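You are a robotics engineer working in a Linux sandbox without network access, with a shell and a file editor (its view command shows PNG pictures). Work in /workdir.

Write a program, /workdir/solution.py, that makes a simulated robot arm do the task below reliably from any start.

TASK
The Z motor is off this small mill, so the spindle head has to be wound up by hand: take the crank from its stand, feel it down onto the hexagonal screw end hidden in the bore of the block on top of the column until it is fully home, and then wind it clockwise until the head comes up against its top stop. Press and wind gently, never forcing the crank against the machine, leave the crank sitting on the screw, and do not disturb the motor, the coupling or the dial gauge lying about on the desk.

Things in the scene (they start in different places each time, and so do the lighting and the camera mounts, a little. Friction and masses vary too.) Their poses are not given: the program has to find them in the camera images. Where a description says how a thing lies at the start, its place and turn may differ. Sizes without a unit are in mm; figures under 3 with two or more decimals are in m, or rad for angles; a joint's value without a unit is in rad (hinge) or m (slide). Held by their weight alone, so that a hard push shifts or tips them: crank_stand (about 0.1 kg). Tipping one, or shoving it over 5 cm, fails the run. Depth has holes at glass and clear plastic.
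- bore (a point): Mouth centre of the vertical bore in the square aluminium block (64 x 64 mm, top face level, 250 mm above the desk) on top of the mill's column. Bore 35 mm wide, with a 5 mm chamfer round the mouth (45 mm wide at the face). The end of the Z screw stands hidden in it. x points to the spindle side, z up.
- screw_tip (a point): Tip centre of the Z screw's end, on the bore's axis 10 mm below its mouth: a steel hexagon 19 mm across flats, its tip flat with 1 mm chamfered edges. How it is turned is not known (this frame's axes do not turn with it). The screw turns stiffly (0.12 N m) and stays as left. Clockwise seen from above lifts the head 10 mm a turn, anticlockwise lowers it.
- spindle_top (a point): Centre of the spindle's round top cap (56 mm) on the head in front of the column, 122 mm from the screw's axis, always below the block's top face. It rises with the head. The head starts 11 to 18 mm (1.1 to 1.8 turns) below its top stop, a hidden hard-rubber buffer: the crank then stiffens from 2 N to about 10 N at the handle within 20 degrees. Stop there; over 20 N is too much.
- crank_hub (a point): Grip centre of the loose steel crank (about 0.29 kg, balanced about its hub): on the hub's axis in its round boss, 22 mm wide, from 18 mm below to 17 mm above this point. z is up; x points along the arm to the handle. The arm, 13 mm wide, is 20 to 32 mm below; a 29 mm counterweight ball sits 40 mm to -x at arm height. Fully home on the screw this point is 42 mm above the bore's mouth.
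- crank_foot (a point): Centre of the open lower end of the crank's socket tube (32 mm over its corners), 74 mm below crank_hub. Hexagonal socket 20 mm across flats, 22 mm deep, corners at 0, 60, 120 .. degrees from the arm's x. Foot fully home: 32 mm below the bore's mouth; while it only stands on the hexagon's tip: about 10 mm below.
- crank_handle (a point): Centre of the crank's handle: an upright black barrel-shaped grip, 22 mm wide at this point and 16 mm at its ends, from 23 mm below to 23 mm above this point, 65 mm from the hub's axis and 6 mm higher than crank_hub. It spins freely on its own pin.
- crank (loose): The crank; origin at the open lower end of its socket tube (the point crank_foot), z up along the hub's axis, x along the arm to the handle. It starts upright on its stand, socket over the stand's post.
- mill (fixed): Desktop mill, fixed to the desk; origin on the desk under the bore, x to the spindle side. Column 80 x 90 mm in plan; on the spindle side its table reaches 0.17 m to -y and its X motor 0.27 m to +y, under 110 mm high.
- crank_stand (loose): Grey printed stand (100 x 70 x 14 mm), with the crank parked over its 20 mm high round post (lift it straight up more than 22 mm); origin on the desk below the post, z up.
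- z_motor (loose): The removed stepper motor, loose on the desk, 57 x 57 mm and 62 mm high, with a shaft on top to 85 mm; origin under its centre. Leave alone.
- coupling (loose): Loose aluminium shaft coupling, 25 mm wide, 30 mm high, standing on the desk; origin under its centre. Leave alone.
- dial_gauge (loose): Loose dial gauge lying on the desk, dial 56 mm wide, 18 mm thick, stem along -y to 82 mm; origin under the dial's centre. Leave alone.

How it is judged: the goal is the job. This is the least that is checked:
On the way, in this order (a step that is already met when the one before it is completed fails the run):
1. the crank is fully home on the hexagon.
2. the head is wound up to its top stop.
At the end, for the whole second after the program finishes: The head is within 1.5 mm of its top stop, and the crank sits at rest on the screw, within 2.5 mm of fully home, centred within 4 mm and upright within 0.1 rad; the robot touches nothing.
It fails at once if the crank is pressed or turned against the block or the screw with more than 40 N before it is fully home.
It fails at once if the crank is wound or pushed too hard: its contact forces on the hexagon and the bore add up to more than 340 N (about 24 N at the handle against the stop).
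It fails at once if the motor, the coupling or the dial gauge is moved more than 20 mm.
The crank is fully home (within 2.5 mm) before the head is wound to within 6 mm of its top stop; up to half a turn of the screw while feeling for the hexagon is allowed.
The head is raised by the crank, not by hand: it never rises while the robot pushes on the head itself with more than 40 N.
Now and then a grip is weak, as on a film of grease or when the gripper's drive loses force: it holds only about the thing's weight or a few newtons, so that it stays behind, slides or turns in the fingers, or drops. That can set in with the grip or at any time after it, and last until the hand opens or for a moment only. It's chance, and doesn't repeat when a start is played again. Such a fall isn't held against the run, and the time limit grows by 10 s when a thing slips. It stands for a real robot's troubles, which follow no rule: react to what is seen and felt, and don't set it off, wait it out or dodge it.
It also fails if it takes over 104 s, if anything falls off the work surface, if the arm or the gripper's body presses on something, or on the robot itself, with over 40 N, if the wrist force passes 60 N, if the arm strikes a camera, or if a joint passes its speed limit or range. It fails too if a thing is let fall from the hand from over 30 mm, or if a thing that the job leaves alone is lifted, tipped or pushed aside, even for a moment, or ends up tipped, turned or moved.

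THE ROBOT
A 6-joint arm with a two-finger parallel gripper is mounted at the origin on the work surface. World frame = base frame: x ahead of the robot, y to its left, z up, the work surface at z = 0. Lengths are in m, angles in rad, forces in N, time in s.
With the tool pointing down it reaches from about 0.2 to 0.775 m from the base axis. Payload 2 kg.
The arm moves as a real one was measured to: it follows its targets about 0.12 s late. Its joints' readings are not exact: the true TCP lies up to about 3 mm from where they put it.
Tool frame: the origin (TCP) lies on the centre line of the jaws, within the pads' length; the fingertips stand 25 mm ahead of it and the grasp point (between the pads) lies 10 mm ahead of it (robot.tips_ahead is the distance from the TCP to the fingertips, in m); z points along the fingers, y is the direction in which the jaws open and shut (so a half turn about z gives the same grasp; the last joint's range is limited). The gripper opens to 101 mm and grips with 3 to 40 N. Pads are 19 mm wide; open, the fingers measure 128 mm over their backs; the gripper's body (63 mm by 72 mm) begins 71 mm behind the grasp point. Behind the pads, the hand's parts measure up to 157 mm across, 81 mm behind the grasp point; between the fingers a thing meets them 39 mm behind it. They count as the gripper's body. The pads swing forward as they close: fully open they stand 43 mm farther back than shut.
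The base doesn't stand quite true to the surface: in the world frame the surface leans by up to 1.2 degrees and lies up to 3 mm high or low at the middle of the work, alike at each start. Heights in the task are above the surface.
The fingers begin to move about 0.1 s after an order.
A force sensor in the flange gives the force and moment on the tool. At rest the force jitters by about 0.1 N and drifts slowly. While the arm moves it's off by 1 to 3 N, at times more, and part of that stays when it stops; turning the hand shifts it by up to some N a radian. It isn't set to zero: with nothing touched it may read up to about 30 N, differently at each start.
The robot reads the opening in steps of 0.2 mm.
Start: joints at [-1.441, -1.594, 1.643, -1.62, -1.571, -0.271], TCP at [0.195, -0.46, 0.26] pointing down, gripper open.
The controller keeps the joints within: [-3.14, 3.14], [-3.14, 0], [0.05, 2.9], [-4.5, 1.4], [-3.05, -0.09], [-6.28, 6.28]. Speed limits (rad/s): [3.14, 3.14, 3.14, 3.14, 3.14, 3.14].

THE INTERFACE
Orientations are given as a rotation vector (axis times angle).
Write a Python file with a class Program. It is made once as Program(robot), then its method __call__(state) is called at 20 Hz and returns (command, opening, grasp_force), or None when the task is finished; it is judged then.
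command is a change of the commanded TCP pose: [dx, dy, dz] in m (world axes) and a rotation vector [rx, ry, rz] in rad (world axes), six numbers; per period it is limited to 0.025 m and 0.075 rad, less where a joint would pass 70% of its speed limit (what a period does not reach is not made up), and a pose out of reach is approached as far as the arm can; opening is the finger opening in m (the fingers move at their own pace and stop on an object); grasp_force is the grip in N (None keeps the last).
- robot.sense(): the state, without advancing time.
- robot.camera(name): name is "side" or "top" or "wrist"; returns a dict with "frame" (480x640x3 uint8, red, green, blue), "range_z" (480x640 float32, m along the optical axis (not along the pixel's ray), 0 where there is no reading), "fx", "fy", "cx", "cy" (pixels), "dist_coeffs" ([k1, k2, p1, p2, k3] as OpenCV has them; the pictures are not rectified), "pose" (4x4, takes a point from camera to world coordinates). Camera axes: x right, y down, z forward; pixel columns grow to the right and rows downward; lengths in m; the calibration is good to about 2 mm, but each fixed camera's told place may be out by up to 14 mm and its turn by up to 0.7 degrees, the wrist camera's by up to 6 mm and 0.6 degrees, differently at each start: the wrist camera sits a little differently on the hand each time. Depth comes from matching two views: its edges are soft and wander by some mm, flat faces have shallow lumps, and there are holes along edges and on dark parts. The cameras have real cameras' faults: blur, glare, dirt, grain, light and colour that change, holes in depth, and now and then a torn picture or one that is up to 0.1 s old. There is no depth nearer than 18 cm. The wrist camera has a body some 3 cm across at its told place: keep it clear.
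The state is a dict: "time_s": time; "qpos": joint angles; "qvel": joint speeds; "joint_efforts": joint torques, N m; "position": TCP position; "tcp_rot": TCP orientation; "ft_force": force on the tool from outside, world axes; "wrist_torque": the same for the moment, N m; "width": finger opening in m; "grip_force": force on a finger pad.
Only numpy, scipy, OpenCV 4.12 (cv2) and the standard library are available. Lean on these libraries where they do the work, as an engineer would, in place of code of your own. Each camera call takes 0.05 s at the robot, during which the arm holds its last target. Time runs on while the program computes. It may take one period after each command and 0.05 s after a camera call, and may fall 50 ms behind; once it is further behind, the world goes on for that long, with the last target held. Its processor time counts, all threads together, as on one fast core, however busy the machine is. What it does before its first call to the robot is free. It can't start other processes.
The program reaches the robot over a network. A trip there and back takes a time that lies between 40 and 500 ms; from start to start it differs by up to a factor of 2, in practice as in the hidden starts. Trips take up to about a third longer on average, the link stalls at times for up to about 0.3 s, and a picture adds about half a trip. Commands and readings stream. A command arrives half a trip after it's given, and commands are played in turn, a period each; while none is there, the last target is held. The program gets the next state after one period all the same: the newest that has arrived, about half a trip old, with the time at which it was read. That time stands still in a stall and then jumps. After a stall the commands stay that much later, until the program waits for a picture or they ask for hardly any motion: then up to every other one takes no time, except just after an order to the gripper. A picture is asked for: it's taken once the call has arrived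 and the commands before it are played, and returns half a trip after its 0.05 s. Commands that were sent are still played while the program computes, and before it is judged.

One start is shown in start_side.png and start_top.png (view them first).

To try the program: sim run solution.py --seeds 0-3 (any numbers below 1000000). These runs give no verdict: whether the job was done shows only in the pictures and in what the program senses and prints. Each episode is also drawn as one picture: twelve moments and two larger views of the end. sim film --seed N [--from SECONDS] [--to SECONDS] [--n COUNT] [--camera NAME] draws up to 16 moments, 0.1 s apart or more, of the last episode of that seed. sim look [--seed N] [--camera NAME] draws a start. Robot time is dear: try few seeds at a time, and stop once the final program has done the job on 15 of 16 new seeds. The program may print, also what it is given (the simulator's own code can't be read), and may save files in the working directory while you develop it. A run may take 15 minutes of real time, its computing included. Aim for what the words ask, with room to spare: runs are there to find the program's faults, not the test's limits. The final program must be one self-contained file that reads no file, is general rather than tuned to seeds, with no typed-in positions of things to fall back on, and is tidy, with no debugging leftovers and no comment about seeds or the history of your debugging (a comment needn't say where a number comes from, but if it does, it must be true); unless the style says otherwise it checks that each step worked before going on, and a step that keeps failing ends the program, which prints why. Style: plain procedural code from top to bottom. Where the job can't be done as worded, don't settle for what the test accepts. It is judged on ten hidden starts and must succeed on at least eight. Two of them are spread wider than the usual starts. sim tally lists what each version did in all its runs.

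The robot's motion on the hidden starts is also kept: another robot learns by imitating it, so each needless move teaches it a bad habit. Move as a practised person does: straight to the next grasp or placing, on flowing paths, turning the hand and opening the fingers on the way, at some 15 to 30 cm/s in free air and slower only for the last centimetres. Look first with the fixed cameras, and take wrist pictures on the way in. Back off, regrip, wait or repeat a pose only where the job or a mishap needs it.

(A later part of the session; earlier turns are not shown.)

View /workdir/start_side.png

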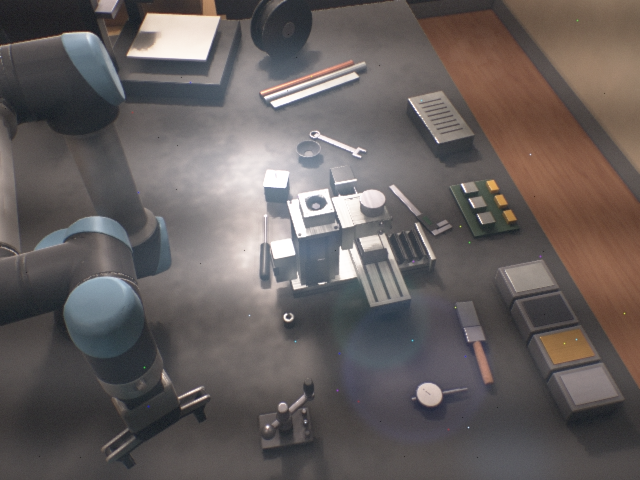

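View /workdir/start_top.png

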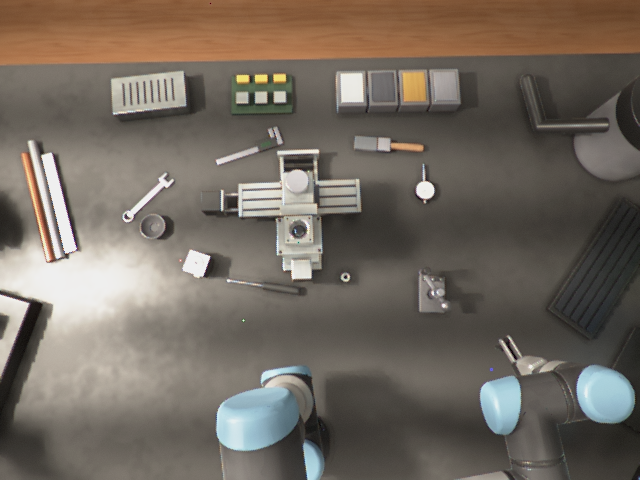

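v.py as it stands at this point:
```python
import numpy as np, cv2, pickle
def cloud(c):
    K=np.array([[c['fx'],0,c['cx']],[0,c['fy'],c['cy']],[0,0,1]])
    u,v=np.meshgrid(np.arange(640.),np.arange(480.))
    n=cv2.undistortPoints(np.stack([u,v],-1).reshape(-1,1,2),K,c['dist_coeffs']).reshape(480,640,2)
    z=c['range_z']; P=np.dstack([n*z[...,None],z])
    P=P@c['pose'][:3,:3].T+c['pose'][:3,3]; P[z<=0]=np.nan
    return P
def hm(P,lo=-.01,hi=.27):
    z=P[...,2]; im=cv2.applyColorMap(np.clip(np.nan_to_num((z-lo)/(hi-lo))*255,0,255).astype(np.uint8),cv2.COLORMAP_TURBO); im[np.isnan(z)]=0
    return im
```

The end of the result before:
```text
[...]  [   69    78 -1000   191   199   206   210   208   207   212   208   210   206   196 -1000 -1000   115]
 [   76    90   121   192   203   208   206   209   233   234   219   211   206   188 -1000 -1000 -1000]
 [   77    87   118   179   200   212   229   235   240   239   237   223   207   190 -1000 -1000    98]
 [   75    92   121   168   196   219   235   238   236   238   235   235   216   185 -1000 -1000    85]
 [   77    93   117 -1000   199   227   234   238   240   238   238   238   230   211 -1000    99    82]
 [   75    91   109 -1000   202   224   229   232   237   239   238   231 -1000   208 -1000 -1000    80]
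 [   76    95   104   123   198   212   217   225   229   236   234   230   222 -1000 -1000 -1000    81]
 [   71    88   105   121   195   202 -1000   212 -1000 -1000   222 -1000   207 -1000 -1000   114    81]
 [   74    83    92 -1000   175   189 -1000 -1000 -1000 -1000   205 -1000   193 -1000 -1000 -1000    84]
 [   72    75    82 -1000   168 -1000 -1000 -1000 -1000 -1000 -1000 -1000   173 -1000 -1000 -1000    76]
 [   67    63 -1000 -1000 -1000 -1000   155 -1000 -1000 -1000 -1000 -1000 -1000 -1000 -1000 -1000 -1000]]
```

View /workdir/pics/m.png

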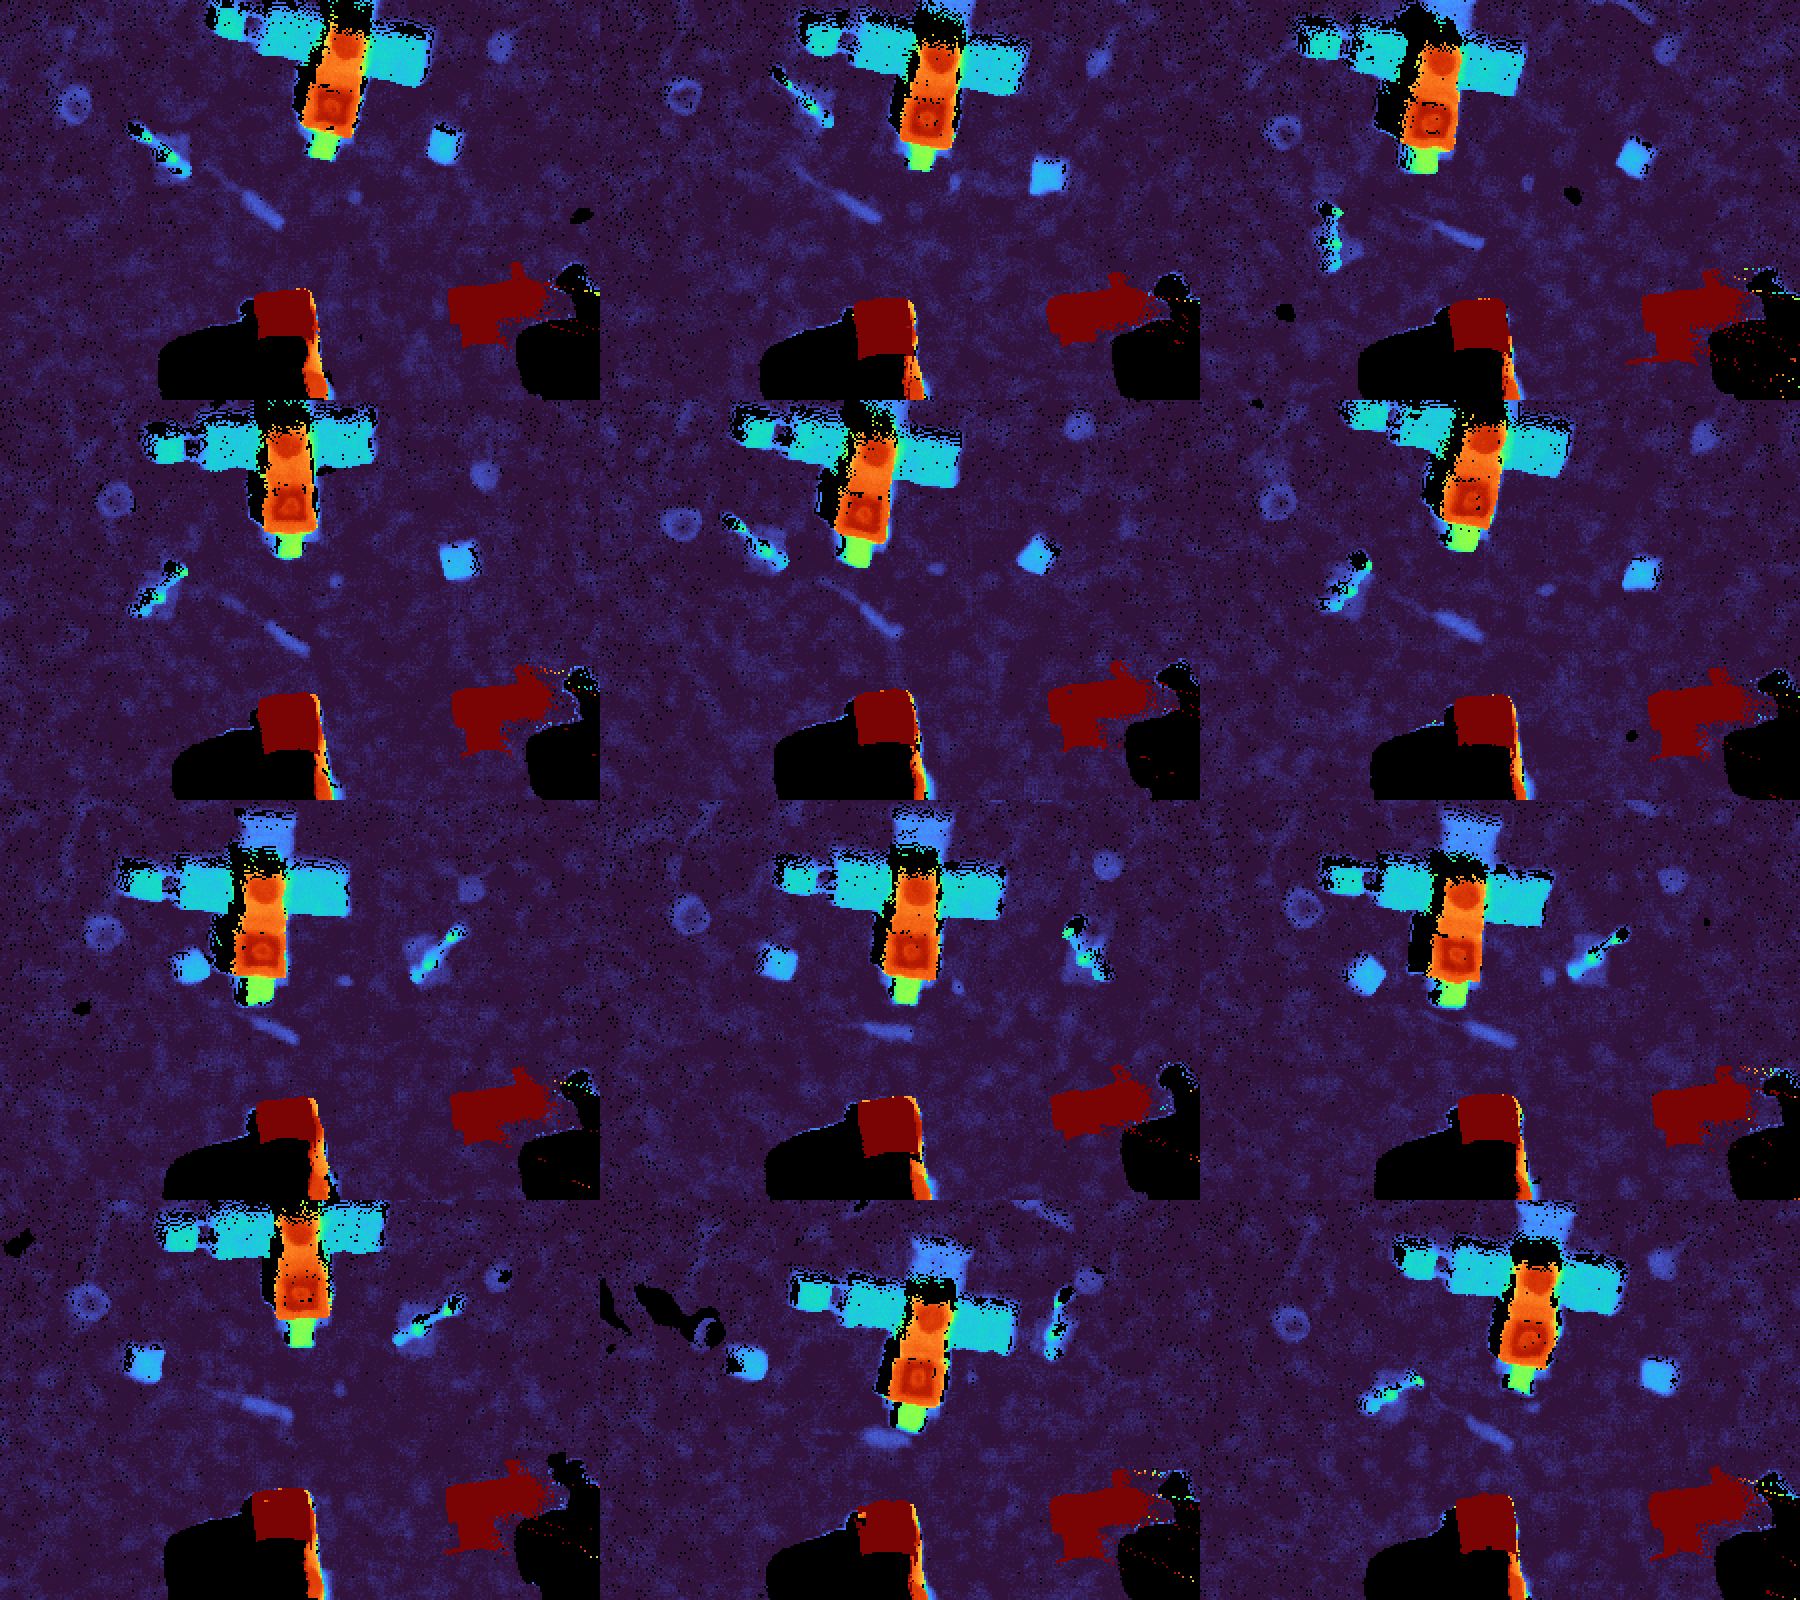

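```bash
cd /workdir; cat > base.py <<'E'
import cv2
import numpy as np
from scipy.interpolate import BPoly
from scipy.optimize import least_squares
from scipy.spatial.transform import Rotation
cv2.setNumThreads(1)
DT=.05
CELL=.004
def cloud(pic, pose, step=1):
    depth = pic["range_z"][::step, ::step]
    v, u = np.nonzero(depth > 0)
    k = np.array([[pic["fx"], 0, pic["cx"]], [0, pic["fy"], pic["cy"]], [0, 0, 1]])
    px = step * np.stack([u, v], 1).astype(np.float32)
    rays = cv2.undistortPoints(px[:, None], k, pic["dist_coeffs"])[:, 0]
    z = depth[v, u, None]
    return np.hstack([rays * z, z]) @ pose[:3, :3].T + pose[:3, 3]
def desk_plane(pts):
    pts = pts[(np.hypot(pts[:, 0], pts[:, 1]) < 0.85) & (abs(pts[:, 2]) < 0.04)]
    a = np.c_[pts[:, :2], np.ones(len(pts))]
    keep = np.ones(len(pts), bool)
    for tol in (0.02, 0.01, 0.006, 0.005, 0.005):
        plane = np.linalg.lstsq(a[keep], pts[keep, 2], rcond=None)[0]
        keep = abs(a @ plane - pts[:, 2]) < tol
    return plane
def height_map(pts):
    ij=np.round((pts[:,:2]-[0,-.7])/CELL).astype(int)
    k=((ij>=0)&(ij<[210,350])).all(1)
    H=np.full((210,350),-1.,np.float32);np.maximum.at(H,tuple(ij[k].T),pts[k,2].astype(np.float32))
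    return H
def crank_sdf(p):
    x,y,z=p.T
    r=np.hypot(x,y)
    def cyl(r,rad,z0,z1):
        a=r-rad;b=abs(z-(z0+z1)/2)-(z1-z0)/2
        return np.hypot(np.maximum(a,0),np.maximum(b,0))+np.minimum(np.maximum(a,b),0)
    bar=cyl(np.maximum(abs(y),abs(x-.016)-.05),.0065,-.032,-.020)
    return np.min([cyl(r,.011,-.02,.017),cyl(r,.015,-.074,-.019),bar,
      np.sqrt((x+.04)**2+y*y+(z+.026)**2)-.0145,
      cyl(np.hypot(x-.065,y),.011-.003*np.minimum(((z-.006)/.023)**2,1),-.02,.029)],0)
def coarse(pic):
    pts=cloud(pic,pic['pose']);w=desk_plane(pts[::37]);pts[:,2]-=pts[:,:2]@w[:2]+w[2]
    H=height_map(pts)
    g=np.arange(-25,26)*CELL;X,Y=np.meshgrid(g,g,indexing='ij');r=np.hypot(X,Y)
    face=((r>.022)&(r<.031)).astype(np.float32);out=((r>.048)&(r<.06)).astype(np.float32)
    sc=cv2.filter2D(np.clip(1-abs(H-.248)/.02,0,1),-1,face/face.sum())+cv2.filter2D((abs(H-.21)<.02).astype(np.float32),-1,out/out.sum())
    i,j=np.unravel_index(sc.argmax(),sc.shape);bore=np.array([i*CELL,j*CELL-.7,.25]);bs=sc.max()
    up=((H>.04)&(H<.135)).astype(np.float32);high=(H>.03).astype(np.float32)
    best=(-9,)
    for a in np.arange(0,np.pi,np.pi/16):
        s=X*np.cos(a)+Y*np.sin(a);t=-X*np.sin(a)+Y*np.cos(a);d=np.hypot(np.maximum(abs(s)-.052,0),t)
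        k1=(d<.008).astype(np.float32);k2=((d>.022)&(d<.036)).astype(np.float32)
        sc=cv2.filter2D(up,-1,k1/k1.sum())-2*cv2.filter2D(high,-1,k2/k2.sum())
        if sc.max()>best[0]:
            i,j=np.unravel_index(sc.argmax(),sc.shape);best=(sc.max(),np.array([i*CELL,j*CELL-.7]),a)
    c,a=best[1:]
    q=pts[(np.linalg.norm(pts[:,:2]-c,axis=1)<.08)&(pts[:,2]>.05)&(pts[:,2]<.135)]
    fits=[]
    for y in (a,a+np.pi):
        f=least_squares(lambda v:crank_sdf((q-[v[0],v[1],.088])@Rotation.from_euler('z',v[2]).as_matrix()),[c[0]-.012*np.cos(y),c[1]-.012*np.sin(y),y],loss='soft_l1',f_scale=.004,x_scale=[1,1,20],max_nfev=15)
        fits.append((f.cost,f.x))
    fits.sort(key=lambda f:f[0])
    return w,bore,bs,fits[0][1],best[0],fits[1][0]/fits[0][0]
E
python3 -c "
from base import *
import pickle,time
for s in range(12):
    d=pickle.load(open(f'data/g{s}.pkl','rb'));t=time.time();r=coarse(d['top']);print(s,*[np.round(x,3) for x in r[1:]],round(time.time()-t,2))
"
cat base.py > ex1.py; cat >> ex1.py <<'E'
import pickle,os
def Rof(yaw): return Rotation.from_euler('z',yaw)*Rotation.from_euler('x',np.pi)
class Program:
    def __init__(s,robot):
        s.r=robot;s.g=s.run();s.w=.101;s.pics=[]
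    def __call__(s,st):
        s.st=st
        return next(s.g,None)
    def go(s,pts,yaw):
        pts=np.array([s.p]+list(pts));c=BPoly(pts[:,None],[0,1]);L=np.linalg.norm(np.diff(c(np.linspace(0,1,50)),axis=0),axis=1).sum()
        n=int(max(L/.22,abs(yaw-s.yaw)/.9,.5)/DT);y0=s.yaw
        for i in range(1,n+1):
            u=i/n;u=u*u*(3-2*u);p=c(u);y=y0+(yaw-y0)*u
            yield np.r_[p-s.p,0,0,y-s.yaw],s.w,None
            s.p,s.yaw=p,y
        for i in range(8): yield np.zeros(6),s.w,None
    def snap(s,tag):
        c=s.r.camera('wrist');s.pics.append((tag,c,s.r.sense()))
    def run(s):
        s.p=s.st['position'].copy();s.yaw=s.st['qpos'][0]-s.st['qpos'][5]
        top=s.r.camera('top');s.snap('start')
        w,bore,_,ck,_,_=coarse(top)
        y=(ck[2]+np.pi)%(2*np.pi)-np.pi
        s.w=.05
        yield from s.go([s.p+[0.1,0,.15],[ck[0],ck[1],.45],[ck[0],ck[1],.2]],y)
        s.snap('crank')
        yield from s.go([[ck[0],ck[1],.17]],y)
        s.snap('crank')
        yield from s.go([[ck[0],ck[1],.35],[bore[0],bore[1],.45],[bore[0],bore[1],.38]],y+np.pi/2)
        s.snap('bore')
        for k in (2,3):
            yield from s.go([s.p],y+np.pi/2*k);s.snap('bore')
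        yield from s.go([[ck[0],ck[1],.45],[ck[0],ck[1],.19]],y+np.pi)
        s.snap('crank')
        i=0
        while os.path.exists(f'data/e{i}.pkl'): i+=1
        pickle.dump((top,bore,ck,s.pics),open(f'data/e{i}.pkl','wb'));print(i,s.p,s.st['position'],s.yaw,s.st['qpos'])
E
sim run ex1.py --seeds 0,5,6,7
```

```text
0 [ 0.584 -0.068  0.25 ] 1.573 [0.483 0.257 0.859] 0.805 3.458 2.55
1 [ 0.564 -0.06   0.25 ] 1.622 [0.584 0.174 0.689] 0.781 2.517 1.07
2 [0.552 0.136 0.25 ] 1.553 [ 0.31   0.329 -0.023] 0.8 3.962 1.09
3 [0.588 0.016 0.25 ] 1.58 [0.408 0.284 5.457] 0.779 4.194 0.68
4 [0.572 0.068 0.25 ] 1.548 [0.497 0.267 0.885] 0.76 3.116 0.55
5 [0.6   0.052 0.25 ] 1.607 [0.419 0.299 5.48 ] 0.78 3.397 1.01
6 [0.496 0.072 0.25 ] 1.545 [ 0.474 -0.266  5.595] 0.886 2.817 0.83
7 [ 0.496 -0.024  0.25 ] 1.633 [ 0.48  -0.373  0.555] 0.818 3.708 0.86
8 [0.488 0.084 0.25 ] 1.53 [ 0.481 -0.186  5.36 ] 0.782 3.058 0.66
9 [ 0.612 -0.008  0.25 ] 1.572 [ 0.54  -0.239  5.347] 0.767 3.848 0.72
10 [ 0.44  -0.036  0.25 ] 1.634 [ 0.531 -0.312  6.141] 0.702 2.548 0.58
11 [ 0.52 -0.06  0.25] 1.584 [0.408 0.219 5.202] 0.803 3.36 0.57
seed 0: ran (18.82 s, 0.99 s of it while the program computed)
  peaks (forces smoothed over 0.04 s; joint_speed as a share of its limit): {'wrist_N': 1.56, 'joint_speed': 0.56}
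  printed:
    2 [0.48278388 0.25721025 0.19      ] [0.48276374 0.25719746 0.1901466 ] 4.000116941013267 [ 0.242016 -1.457424  1.680204 -1.793388 -1.570788 -3.75882 ]
seed 5: ran (18.73 s, 1.02 s of it while the program computed)
  peaks (forces smoothed over 0.04 s; joint_speed as a share of its limit): {'wrist_N': 2.34, 'joint_speed': 0.56}
  printed:
    3 [0.41893319 0.29858068 0.19      ] [0.41884178 0.29854941 0.19054216] 2.338540593264323 [ 0.355704 -1.535724  1.763844 -1.798416 -1.5708   -1.985208]
seed 6: ran (16.91 s, 0.62 s of it while the program computed)
  peaks (forces smoothed over 0.04 s; joint_speed as a share of its limit): {'wrist_N': 0.84, 'joint_speed': 0.43}
  printed:
    0 [ 0.47407072 -0.26592198  0.19      ] [ 0.47406316 -0.26588493  0.1900814 ] 2.4529390451680566 [-0.76026  -1.465644  1.689588 -1.79454  -1.570776 -3.213816]
seed 7: ran (16.15 s, 0.67 s of it while the program computed)
  peaks (forces smoothed over 0.04 s; joint_speed as a share of its limit): {'wrist_N': 0.94, 'joint_speed': 0.43}
  printed:
    1 [ 0.4802612  -0.37293179  0.19      ] [ 0.4802572  -0.37290448  0.19002787] 3.696151283681312 [-0.882444 -1.312836  1.506408 -1.764312 -1.570776 -4.578756]
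seed 0 drawn, picture: /workdir/pics/film_16_0.png
seed 5 drawn, picture: /workdir/pics/film_16_5.png
seed 6 drawn, picture: /workdir/pics/film_16_6.png
seed 7 drawn, picture: /workdir/pics/film_16_7.png
4 run
```

```bash
cd /workdir; python3 -c "
from v import *
rows=[]
for i in range(4):
    top,bore,ck,pics=pickle.load(open(f'data/e{i}.pkl','rb'))
    sel=[pics[k][1] for k in (1,6,3)]
    if i<2:
      rows.append(np.hstack([c['frame'][...,::-1] for c in sel]))
      rows.append(np.hstack([hm(cloud(c),*l) for c,l in zip(sel,((0,.13),(0,.13),(.2,.27)))]))
cv2.imwrite('pics/m.png',np.vstack(rows))
"
```

View /workdir/pics/m.png

View /workdir/pics/film_16_5.png

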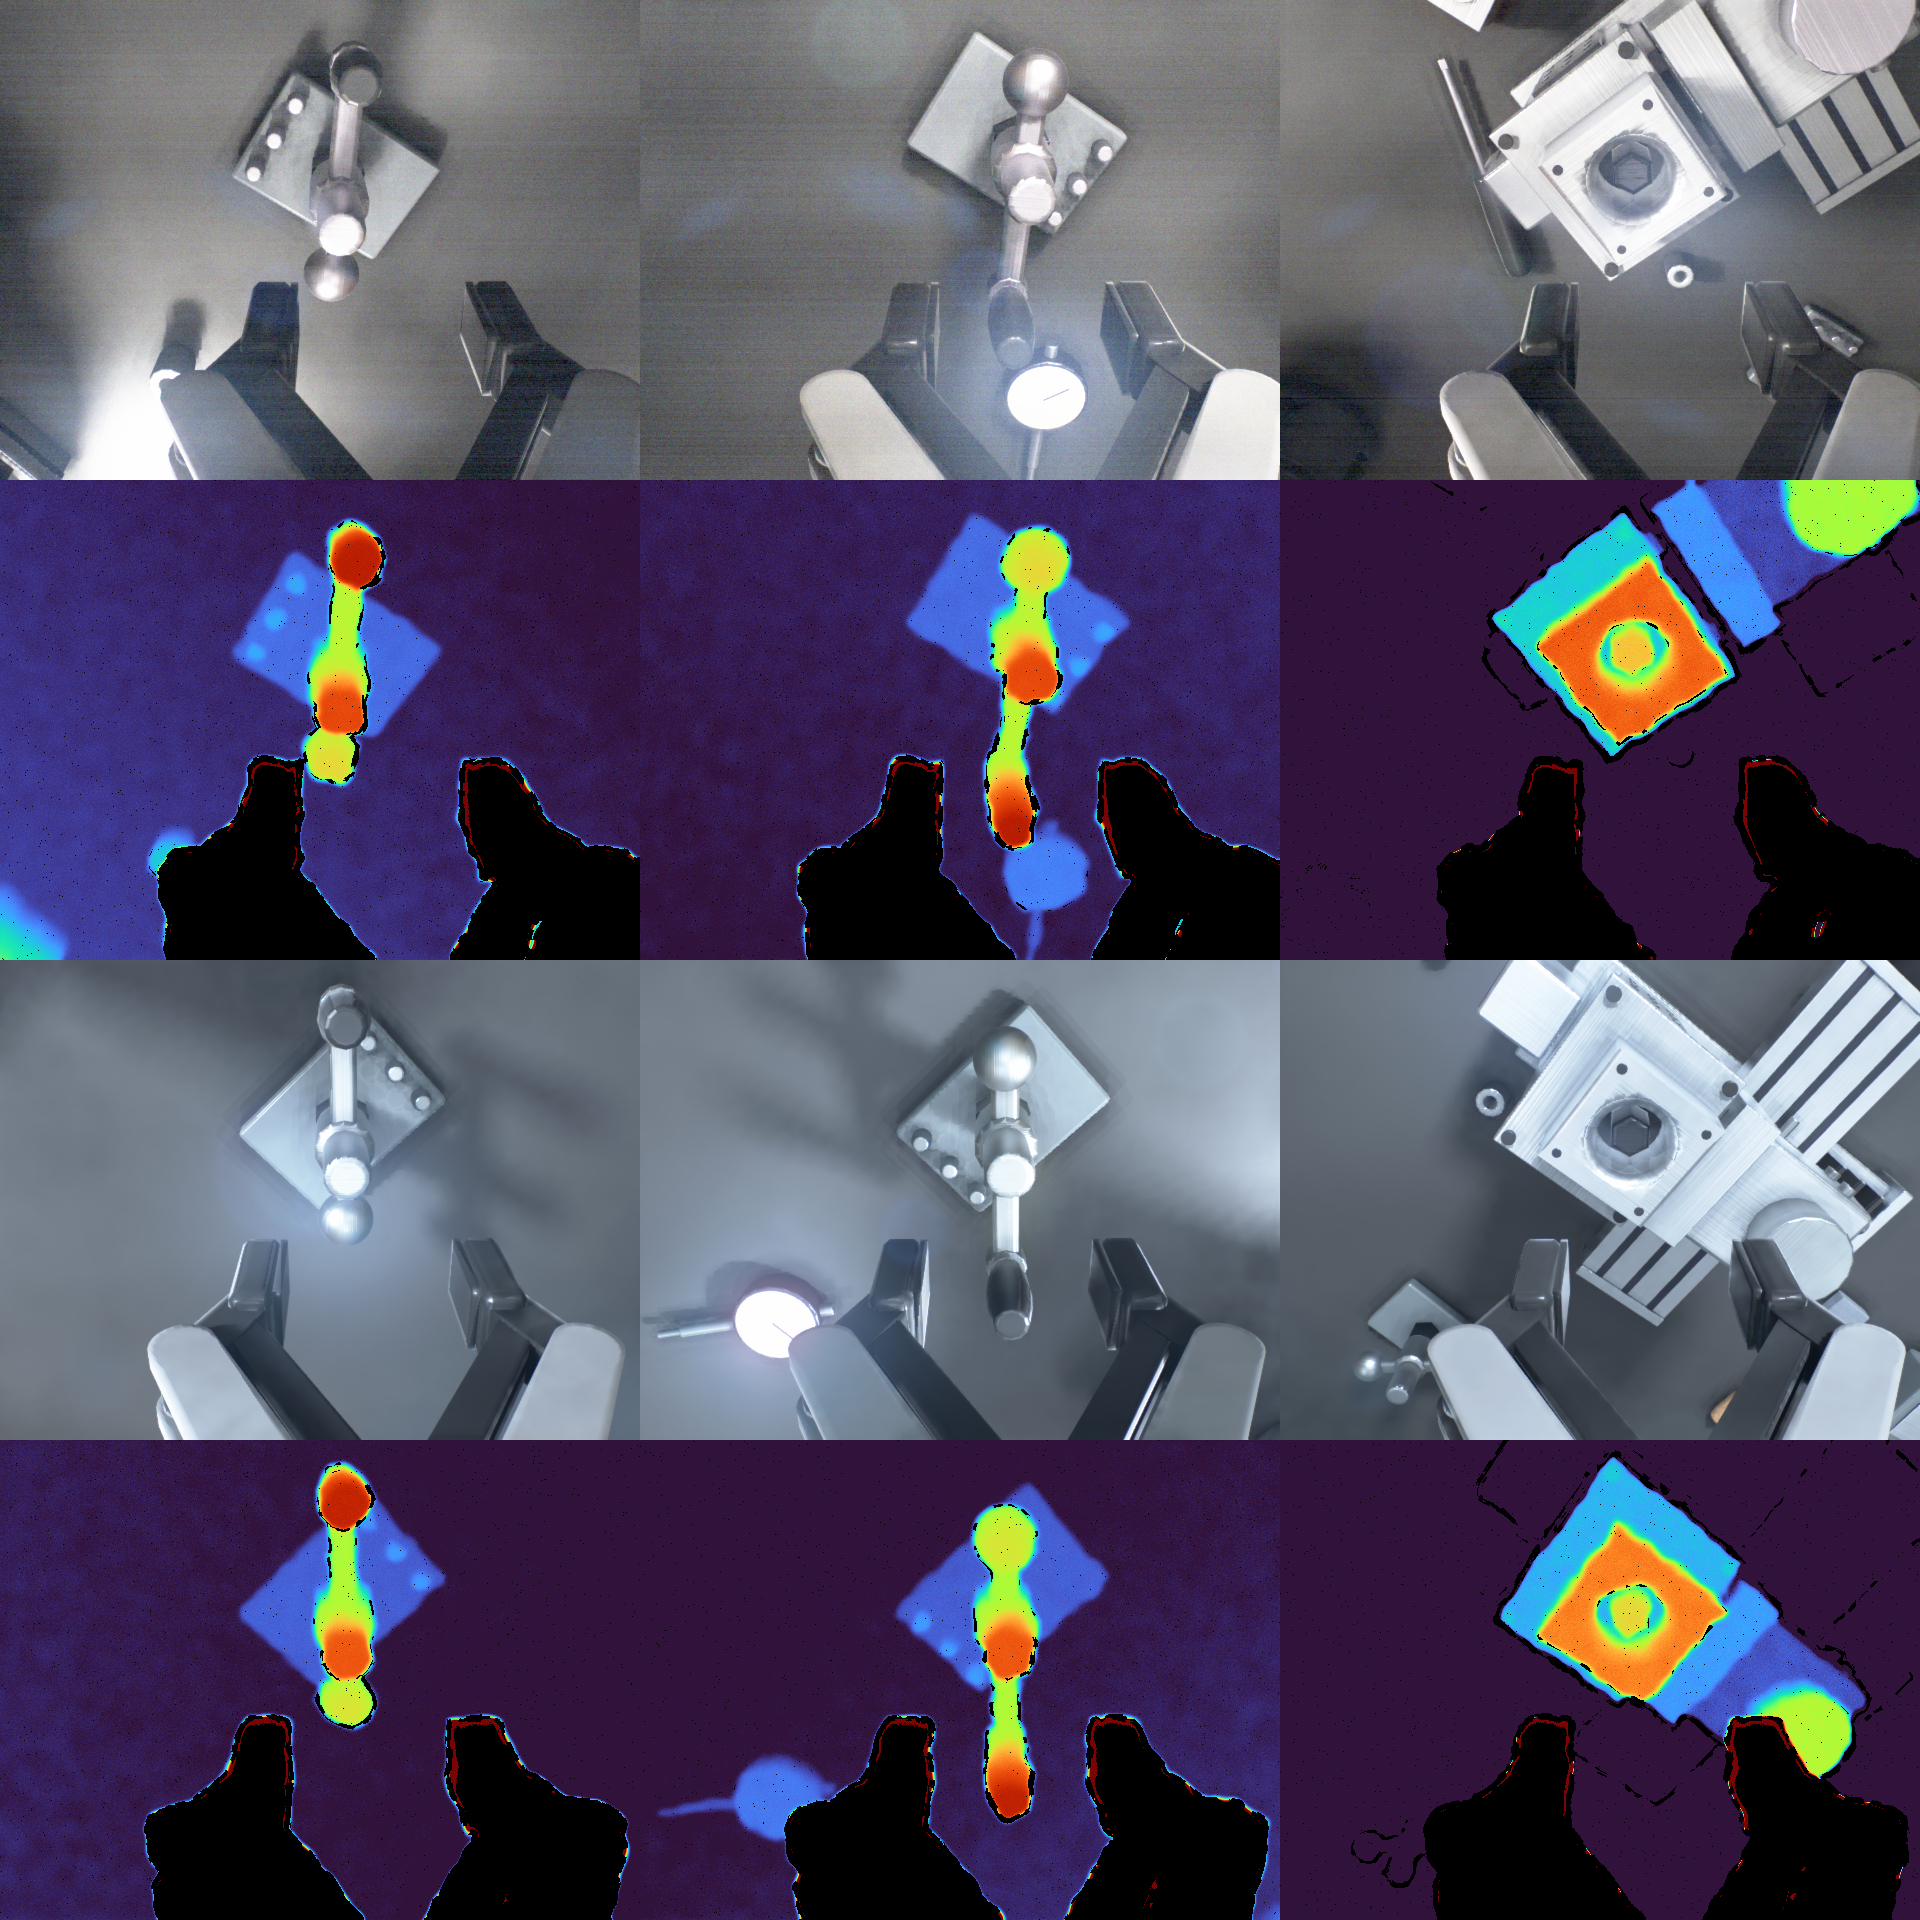

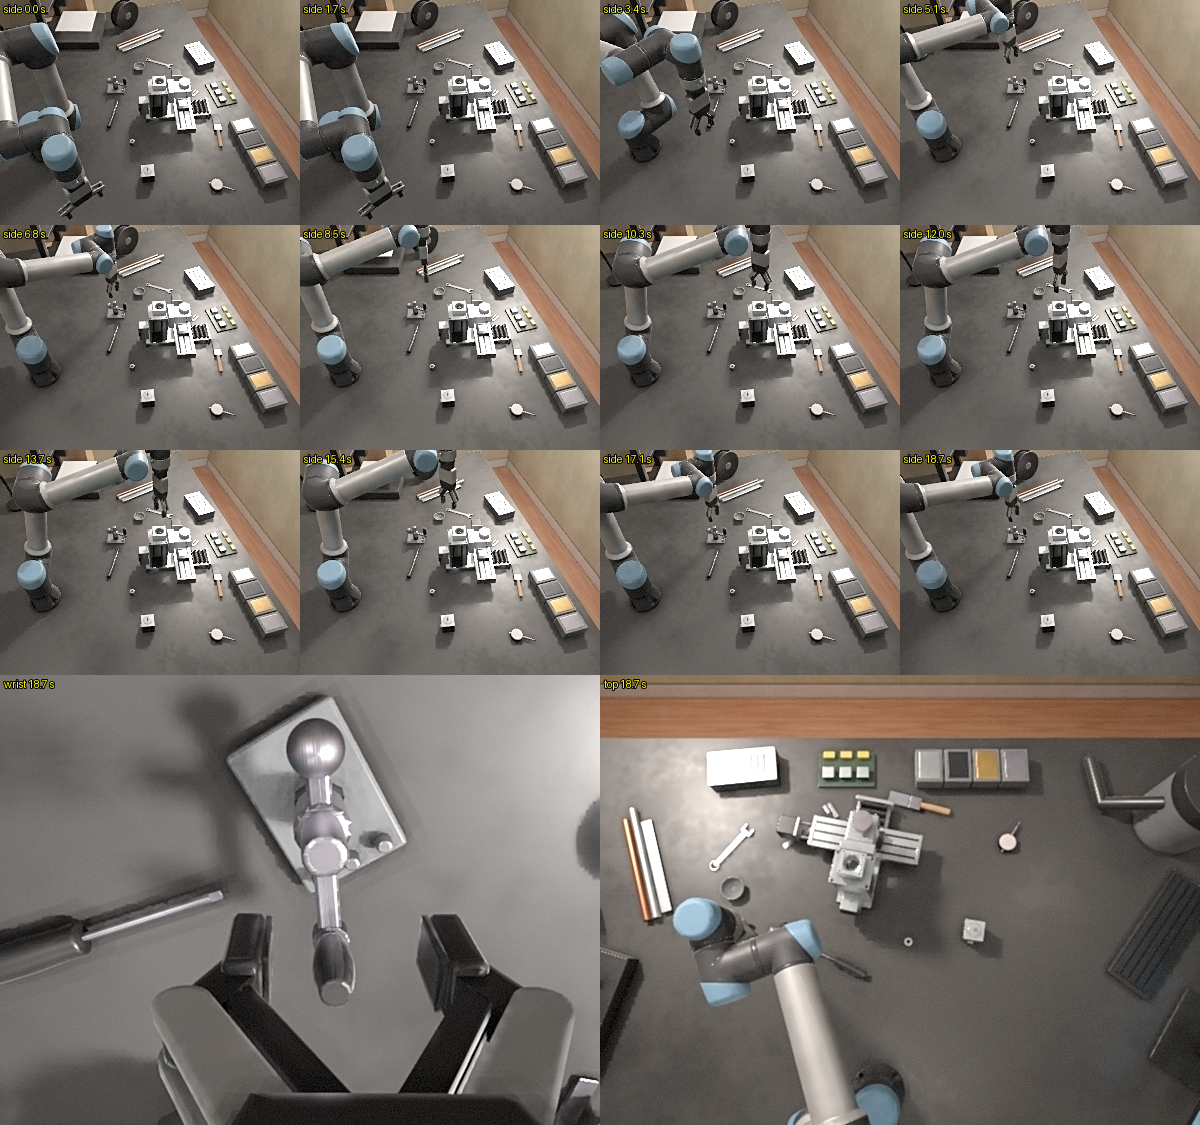

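```bash
cd /workdir; cat > c2.py <<'E'
from base import *
import pickle,time,sys
from scipy import ndimage
def K(pic): return np.array([[pic["fx"], 0, pic["cx"]], [0, pic["fy"], pic["cy"]], [0, 0, 1]])
def tool(st):
    T=np.eye(4);T[:3,:3]=Rotation.from_rotvec(st['tcp_rot']).as_matrix();T[:3,3]=st['position'];return T
def fit_block(pts,guess):
    q=pts[(np.linalg.norm(pts[:,:2]-guess[:2],axis=1)<.07)&(abs(pts[:,2]-guess[2])<.03)]
    z=np.percentile(q[:,2],90)
    z=np.median(q[abs(q[:,2]-z)<.003,2])
    q=q[abs(q[:,2]-z)<.003]
    c=.0005
    ij=np.round((q[:,:2]-guess[:2])/c).astype(int)+160
    m=np.zeros((321,321),np.uint8);m[ij[:,1],ij[:,0]]=1
    m=cv2.morphologyEx(m,cv2.MORPH_CLOSE,np.ones((5,5)));m=cv2.morphologyEx(m,cv2.MORPH_OPEN,np.ones((5,5)))
    cs,_=cv2.findContours(m,cv2.RETR_LIST,cv2.CHAIN_APPROX_NONE)
    big=max(cs,key=cv2.contourArea);(x,y),sz,a=cv2.minAreaRect(big)
    e=(np.vstack(cs)[:,0]-160)*c
    def res(v):
        d=(e-v[:2]);ca,sa=np.cos(v[2]),np.sin(v[2])
        sq=np.maximum(abs(d@[ca,sa]),abs(d@[-sa,ca]))-v[3];ci=np.linalg.norm(d,axis=1)-v[4]
        return np.where(abs(sq)<abs(ci),sq,ci)
    f=least_squares(res,[(x-160)*c,(y-160)*c,np.radians(a),.031,.021],loss='cauchy',f_scale=.001,x_scale=[1,1,30,1,1])
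    return np.r_[guess[:2]+f.x[:2],z],f.x[3:],np.mean(abs(f.fun)<.0015)
def fit_crank(pts,g):
    q=pts[(np.linalg.norm(pts[:,:2]-g[:2],axis=1)<.1)&(pts[:,2]>.055)&(pts[:,2]<.14)]
    q=q[::max(1,len(q)//1200)]
    v=[g[0],g[1],.088,g[2]]
    for fs in (.006,.0015):
        f=least_squares(lambda v:crank_sdf((q-v[:3])@Rotation.from_euler('z',v[3]).as_matrix()),v,loss='cauchy',f_scale=fs,x_scale=[1,1,1,20],max_nfev=20);v=f.x
    return v,np.mean(abs(f.fun)<.002),(q-v[:3])@Rotation.from_euler('z',v[3]).as_matrix()
def edges(w,tip=-.018):
    E=[]
    for s in (-1,1):
        y=s*w/2
        E+=[((.0095,y+s*.003,tip),(.0095,y+s*.011,tip)),((.008,y,tip),(-.008,y,tip)),((-.0095,y,tip-.002),(-.0095,y,tip-.02))]
    return np.array(E)
def proj(pic,M,p):
    Mi=np.linalg.inv(M);q=p@Mi[:3,:3].T+Mi[:3,3]
    return cv2.projectPoints(q,np.zeros(3),np.zeros(3),K(pic),pic['dist_coeffs'])[0][:,0]
if __name__=='__main__':
  ims=[];Q=[]
  for i in range(4):
    top,bore,ck,pics=pickle.load(open(f'data/e{i}.pkl','rb'))
    A=[];b=[];Ac=[];bc=[]
    for tag,c,st in pics[1:]:
        pts=cloud(c,c['pose']);R=tool(st)[:3,:3]
        if tag=='bore':
            p,sz,q=fit_block(pts,bore);print(tag,(p*1000).round(1),(sz*1000).round(1),round(q,2));A.append(np.c_[np.eye(2),-R[:2,:2]]);b.append(p[:2])
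        else:
            p,q,loc=fit_crank(pts,ck);Q.append(loc);print(tag,(p*1000).round(1),round(q,2));Ac.append(np.c_[np.eye(2),-R[:2,:2]]);bc.append(p[:2])
    for a,bb in((A,b),(Ac,bc)):
        x=np.linalg.lstsq(np.vstack(a),np.hstack(bb),rcond=None)[0];print(' corr',(x*1000).round(1),((np.vstack(a)@x-np.hstack(bb))*1000).round(1))
    _,c,st=pics[0];M=np.linalg.inv(tool(st))@c['pose'];im=cv2.resize(c['frame'][...,::-1],None,fx=3,fy=3,interpolation=cv2.INTER_CUBIC)
    for e in edges(.1007):
        u=(proj(c,M,e)*3+1).astype(int);cv2.line(im,tuple(u[0]),tuple(u[1]),(0,0,255),1)
    ims.append(im[930:])
  cv2.imwrite('pics/m.png',np.vstack(ims))
  Q=np.vstack(Q);im=np.zeros((800,1000,3),np.uint8)
  X,Z=np.meshgrid((np.arange(1000)-400)/6000,(200-np.arange(500))/6000);im[:500][crank_sdf(np.c_[X.ravel(),0*X.ravel(),Z.ravel()]).reshape(X.shape)<0]=80
  for p in Q:
      if abs(p[1])<.004: cv2.circle(im,(int(400+p[0]*6000),int(200-p[2]*6000)),1,(0,255,0))
      cv2.circle(im,(int(400+p[0]*6000),int(650-p[1]*6000)),0,(0,255,255))
  cv2.imwrite('pics/w.png',im)
E
python3 c2.py
```

View /workdir/pics/m.png

View /workdir/pics/w.png

```text
crank [ 472.2 -253.3   90.6 5503.2] 0.94
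crank [ 472.6 -253.8   90.7 5497.9] 0.91
bore [497.8  77.1 255.3] [31.4 19.8] 0.93
bore [496.2  79.4 255.2] [31.3 19.7] 0.95
bore [494.2  77.8 255.2] [31.2 19.7] 0.93
crank [ 474.4 -250.2   90.6 5503.2] 0.93
 corr [495.9  77.5  -0.9  -1.6] [ 0.   0.1  0.1 -0.1 -0.1  0. ]
 corr [ 4.734e+02 -2.519e+02 -3.000e-01 -1.900e+00] [ 0.2 -0.3 -0.2  0.3  0.  -0. ]
crank [ 474.6 -369.6   88.   581.1] 0.92
crank [ 474.9 -369.7   88.1  574.1] 0.9
bore [492.1 -22.9 252.4] [31.1 19.1] 0.94
bore [493.3 -24.  252.4] [31.2 19.2] 0.99
bore [493.8 -22.8 252.4] [31.3 19.5] 0.95
crank [ 476.8 -370.7   87.9  576.8] 0.93
 corr [ 4.93e+02 -2.29e+01 -4.00e-01  9.00e-01] [-0.  -0.1 -0.1  0.2  0.1 -0. ]
 corr [ 475.8 -370.2    0.6    1. ] [ 0.1 -0.1 -0.1  0.1  0.   0. ]
crank [466.3 247.3  92.5 854.1] 0.92
crank [466.4 247.4  92.7 852.7] 0.9
bore [575.5 -67.7 252. ] [31.3 19.6] 0.94
bore [574.4 -64.2 251.8] [31.4 19.2] 0.92
bore [570.7 -65.6 251.8] [31.3 19.7] 0.91
crank [468.5 253.8  92.3 858.1] 0.93
 corr [573.2 -66.6   2.5  -0.7] [ 0.  -0.  -0.1 -0.   0.   0. ]
 corr [467.4 250.6   3.2  -1.3] [ 0.1  0.  -0.1 -0.   0.  -0. ]
crank [ 412.1  295.2   88.6 5570.2] 0.91
crank [ 412.5  295.3   88.8 5562.4] 0.91
bore [601.9  58.1 249.1] [31.1 19.4] 0.99
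bore [594.9  60.8 249.2] [31.2 19.4] 0.97
bore [592.1  54.4 249.1] [31.3 19.2] 0.95
crank [ 410.   304.4   88.8 5573. ] 0.94
 corr [596.9  56.2  -4.8  -2. ] [-0.2 -0.   0.1  0.2  0.  -0.2]
 corr [411.1 299.8  -4.1  -2.3] [ 0.2  0.  -0.2 -0.  -0.   0. ]
```

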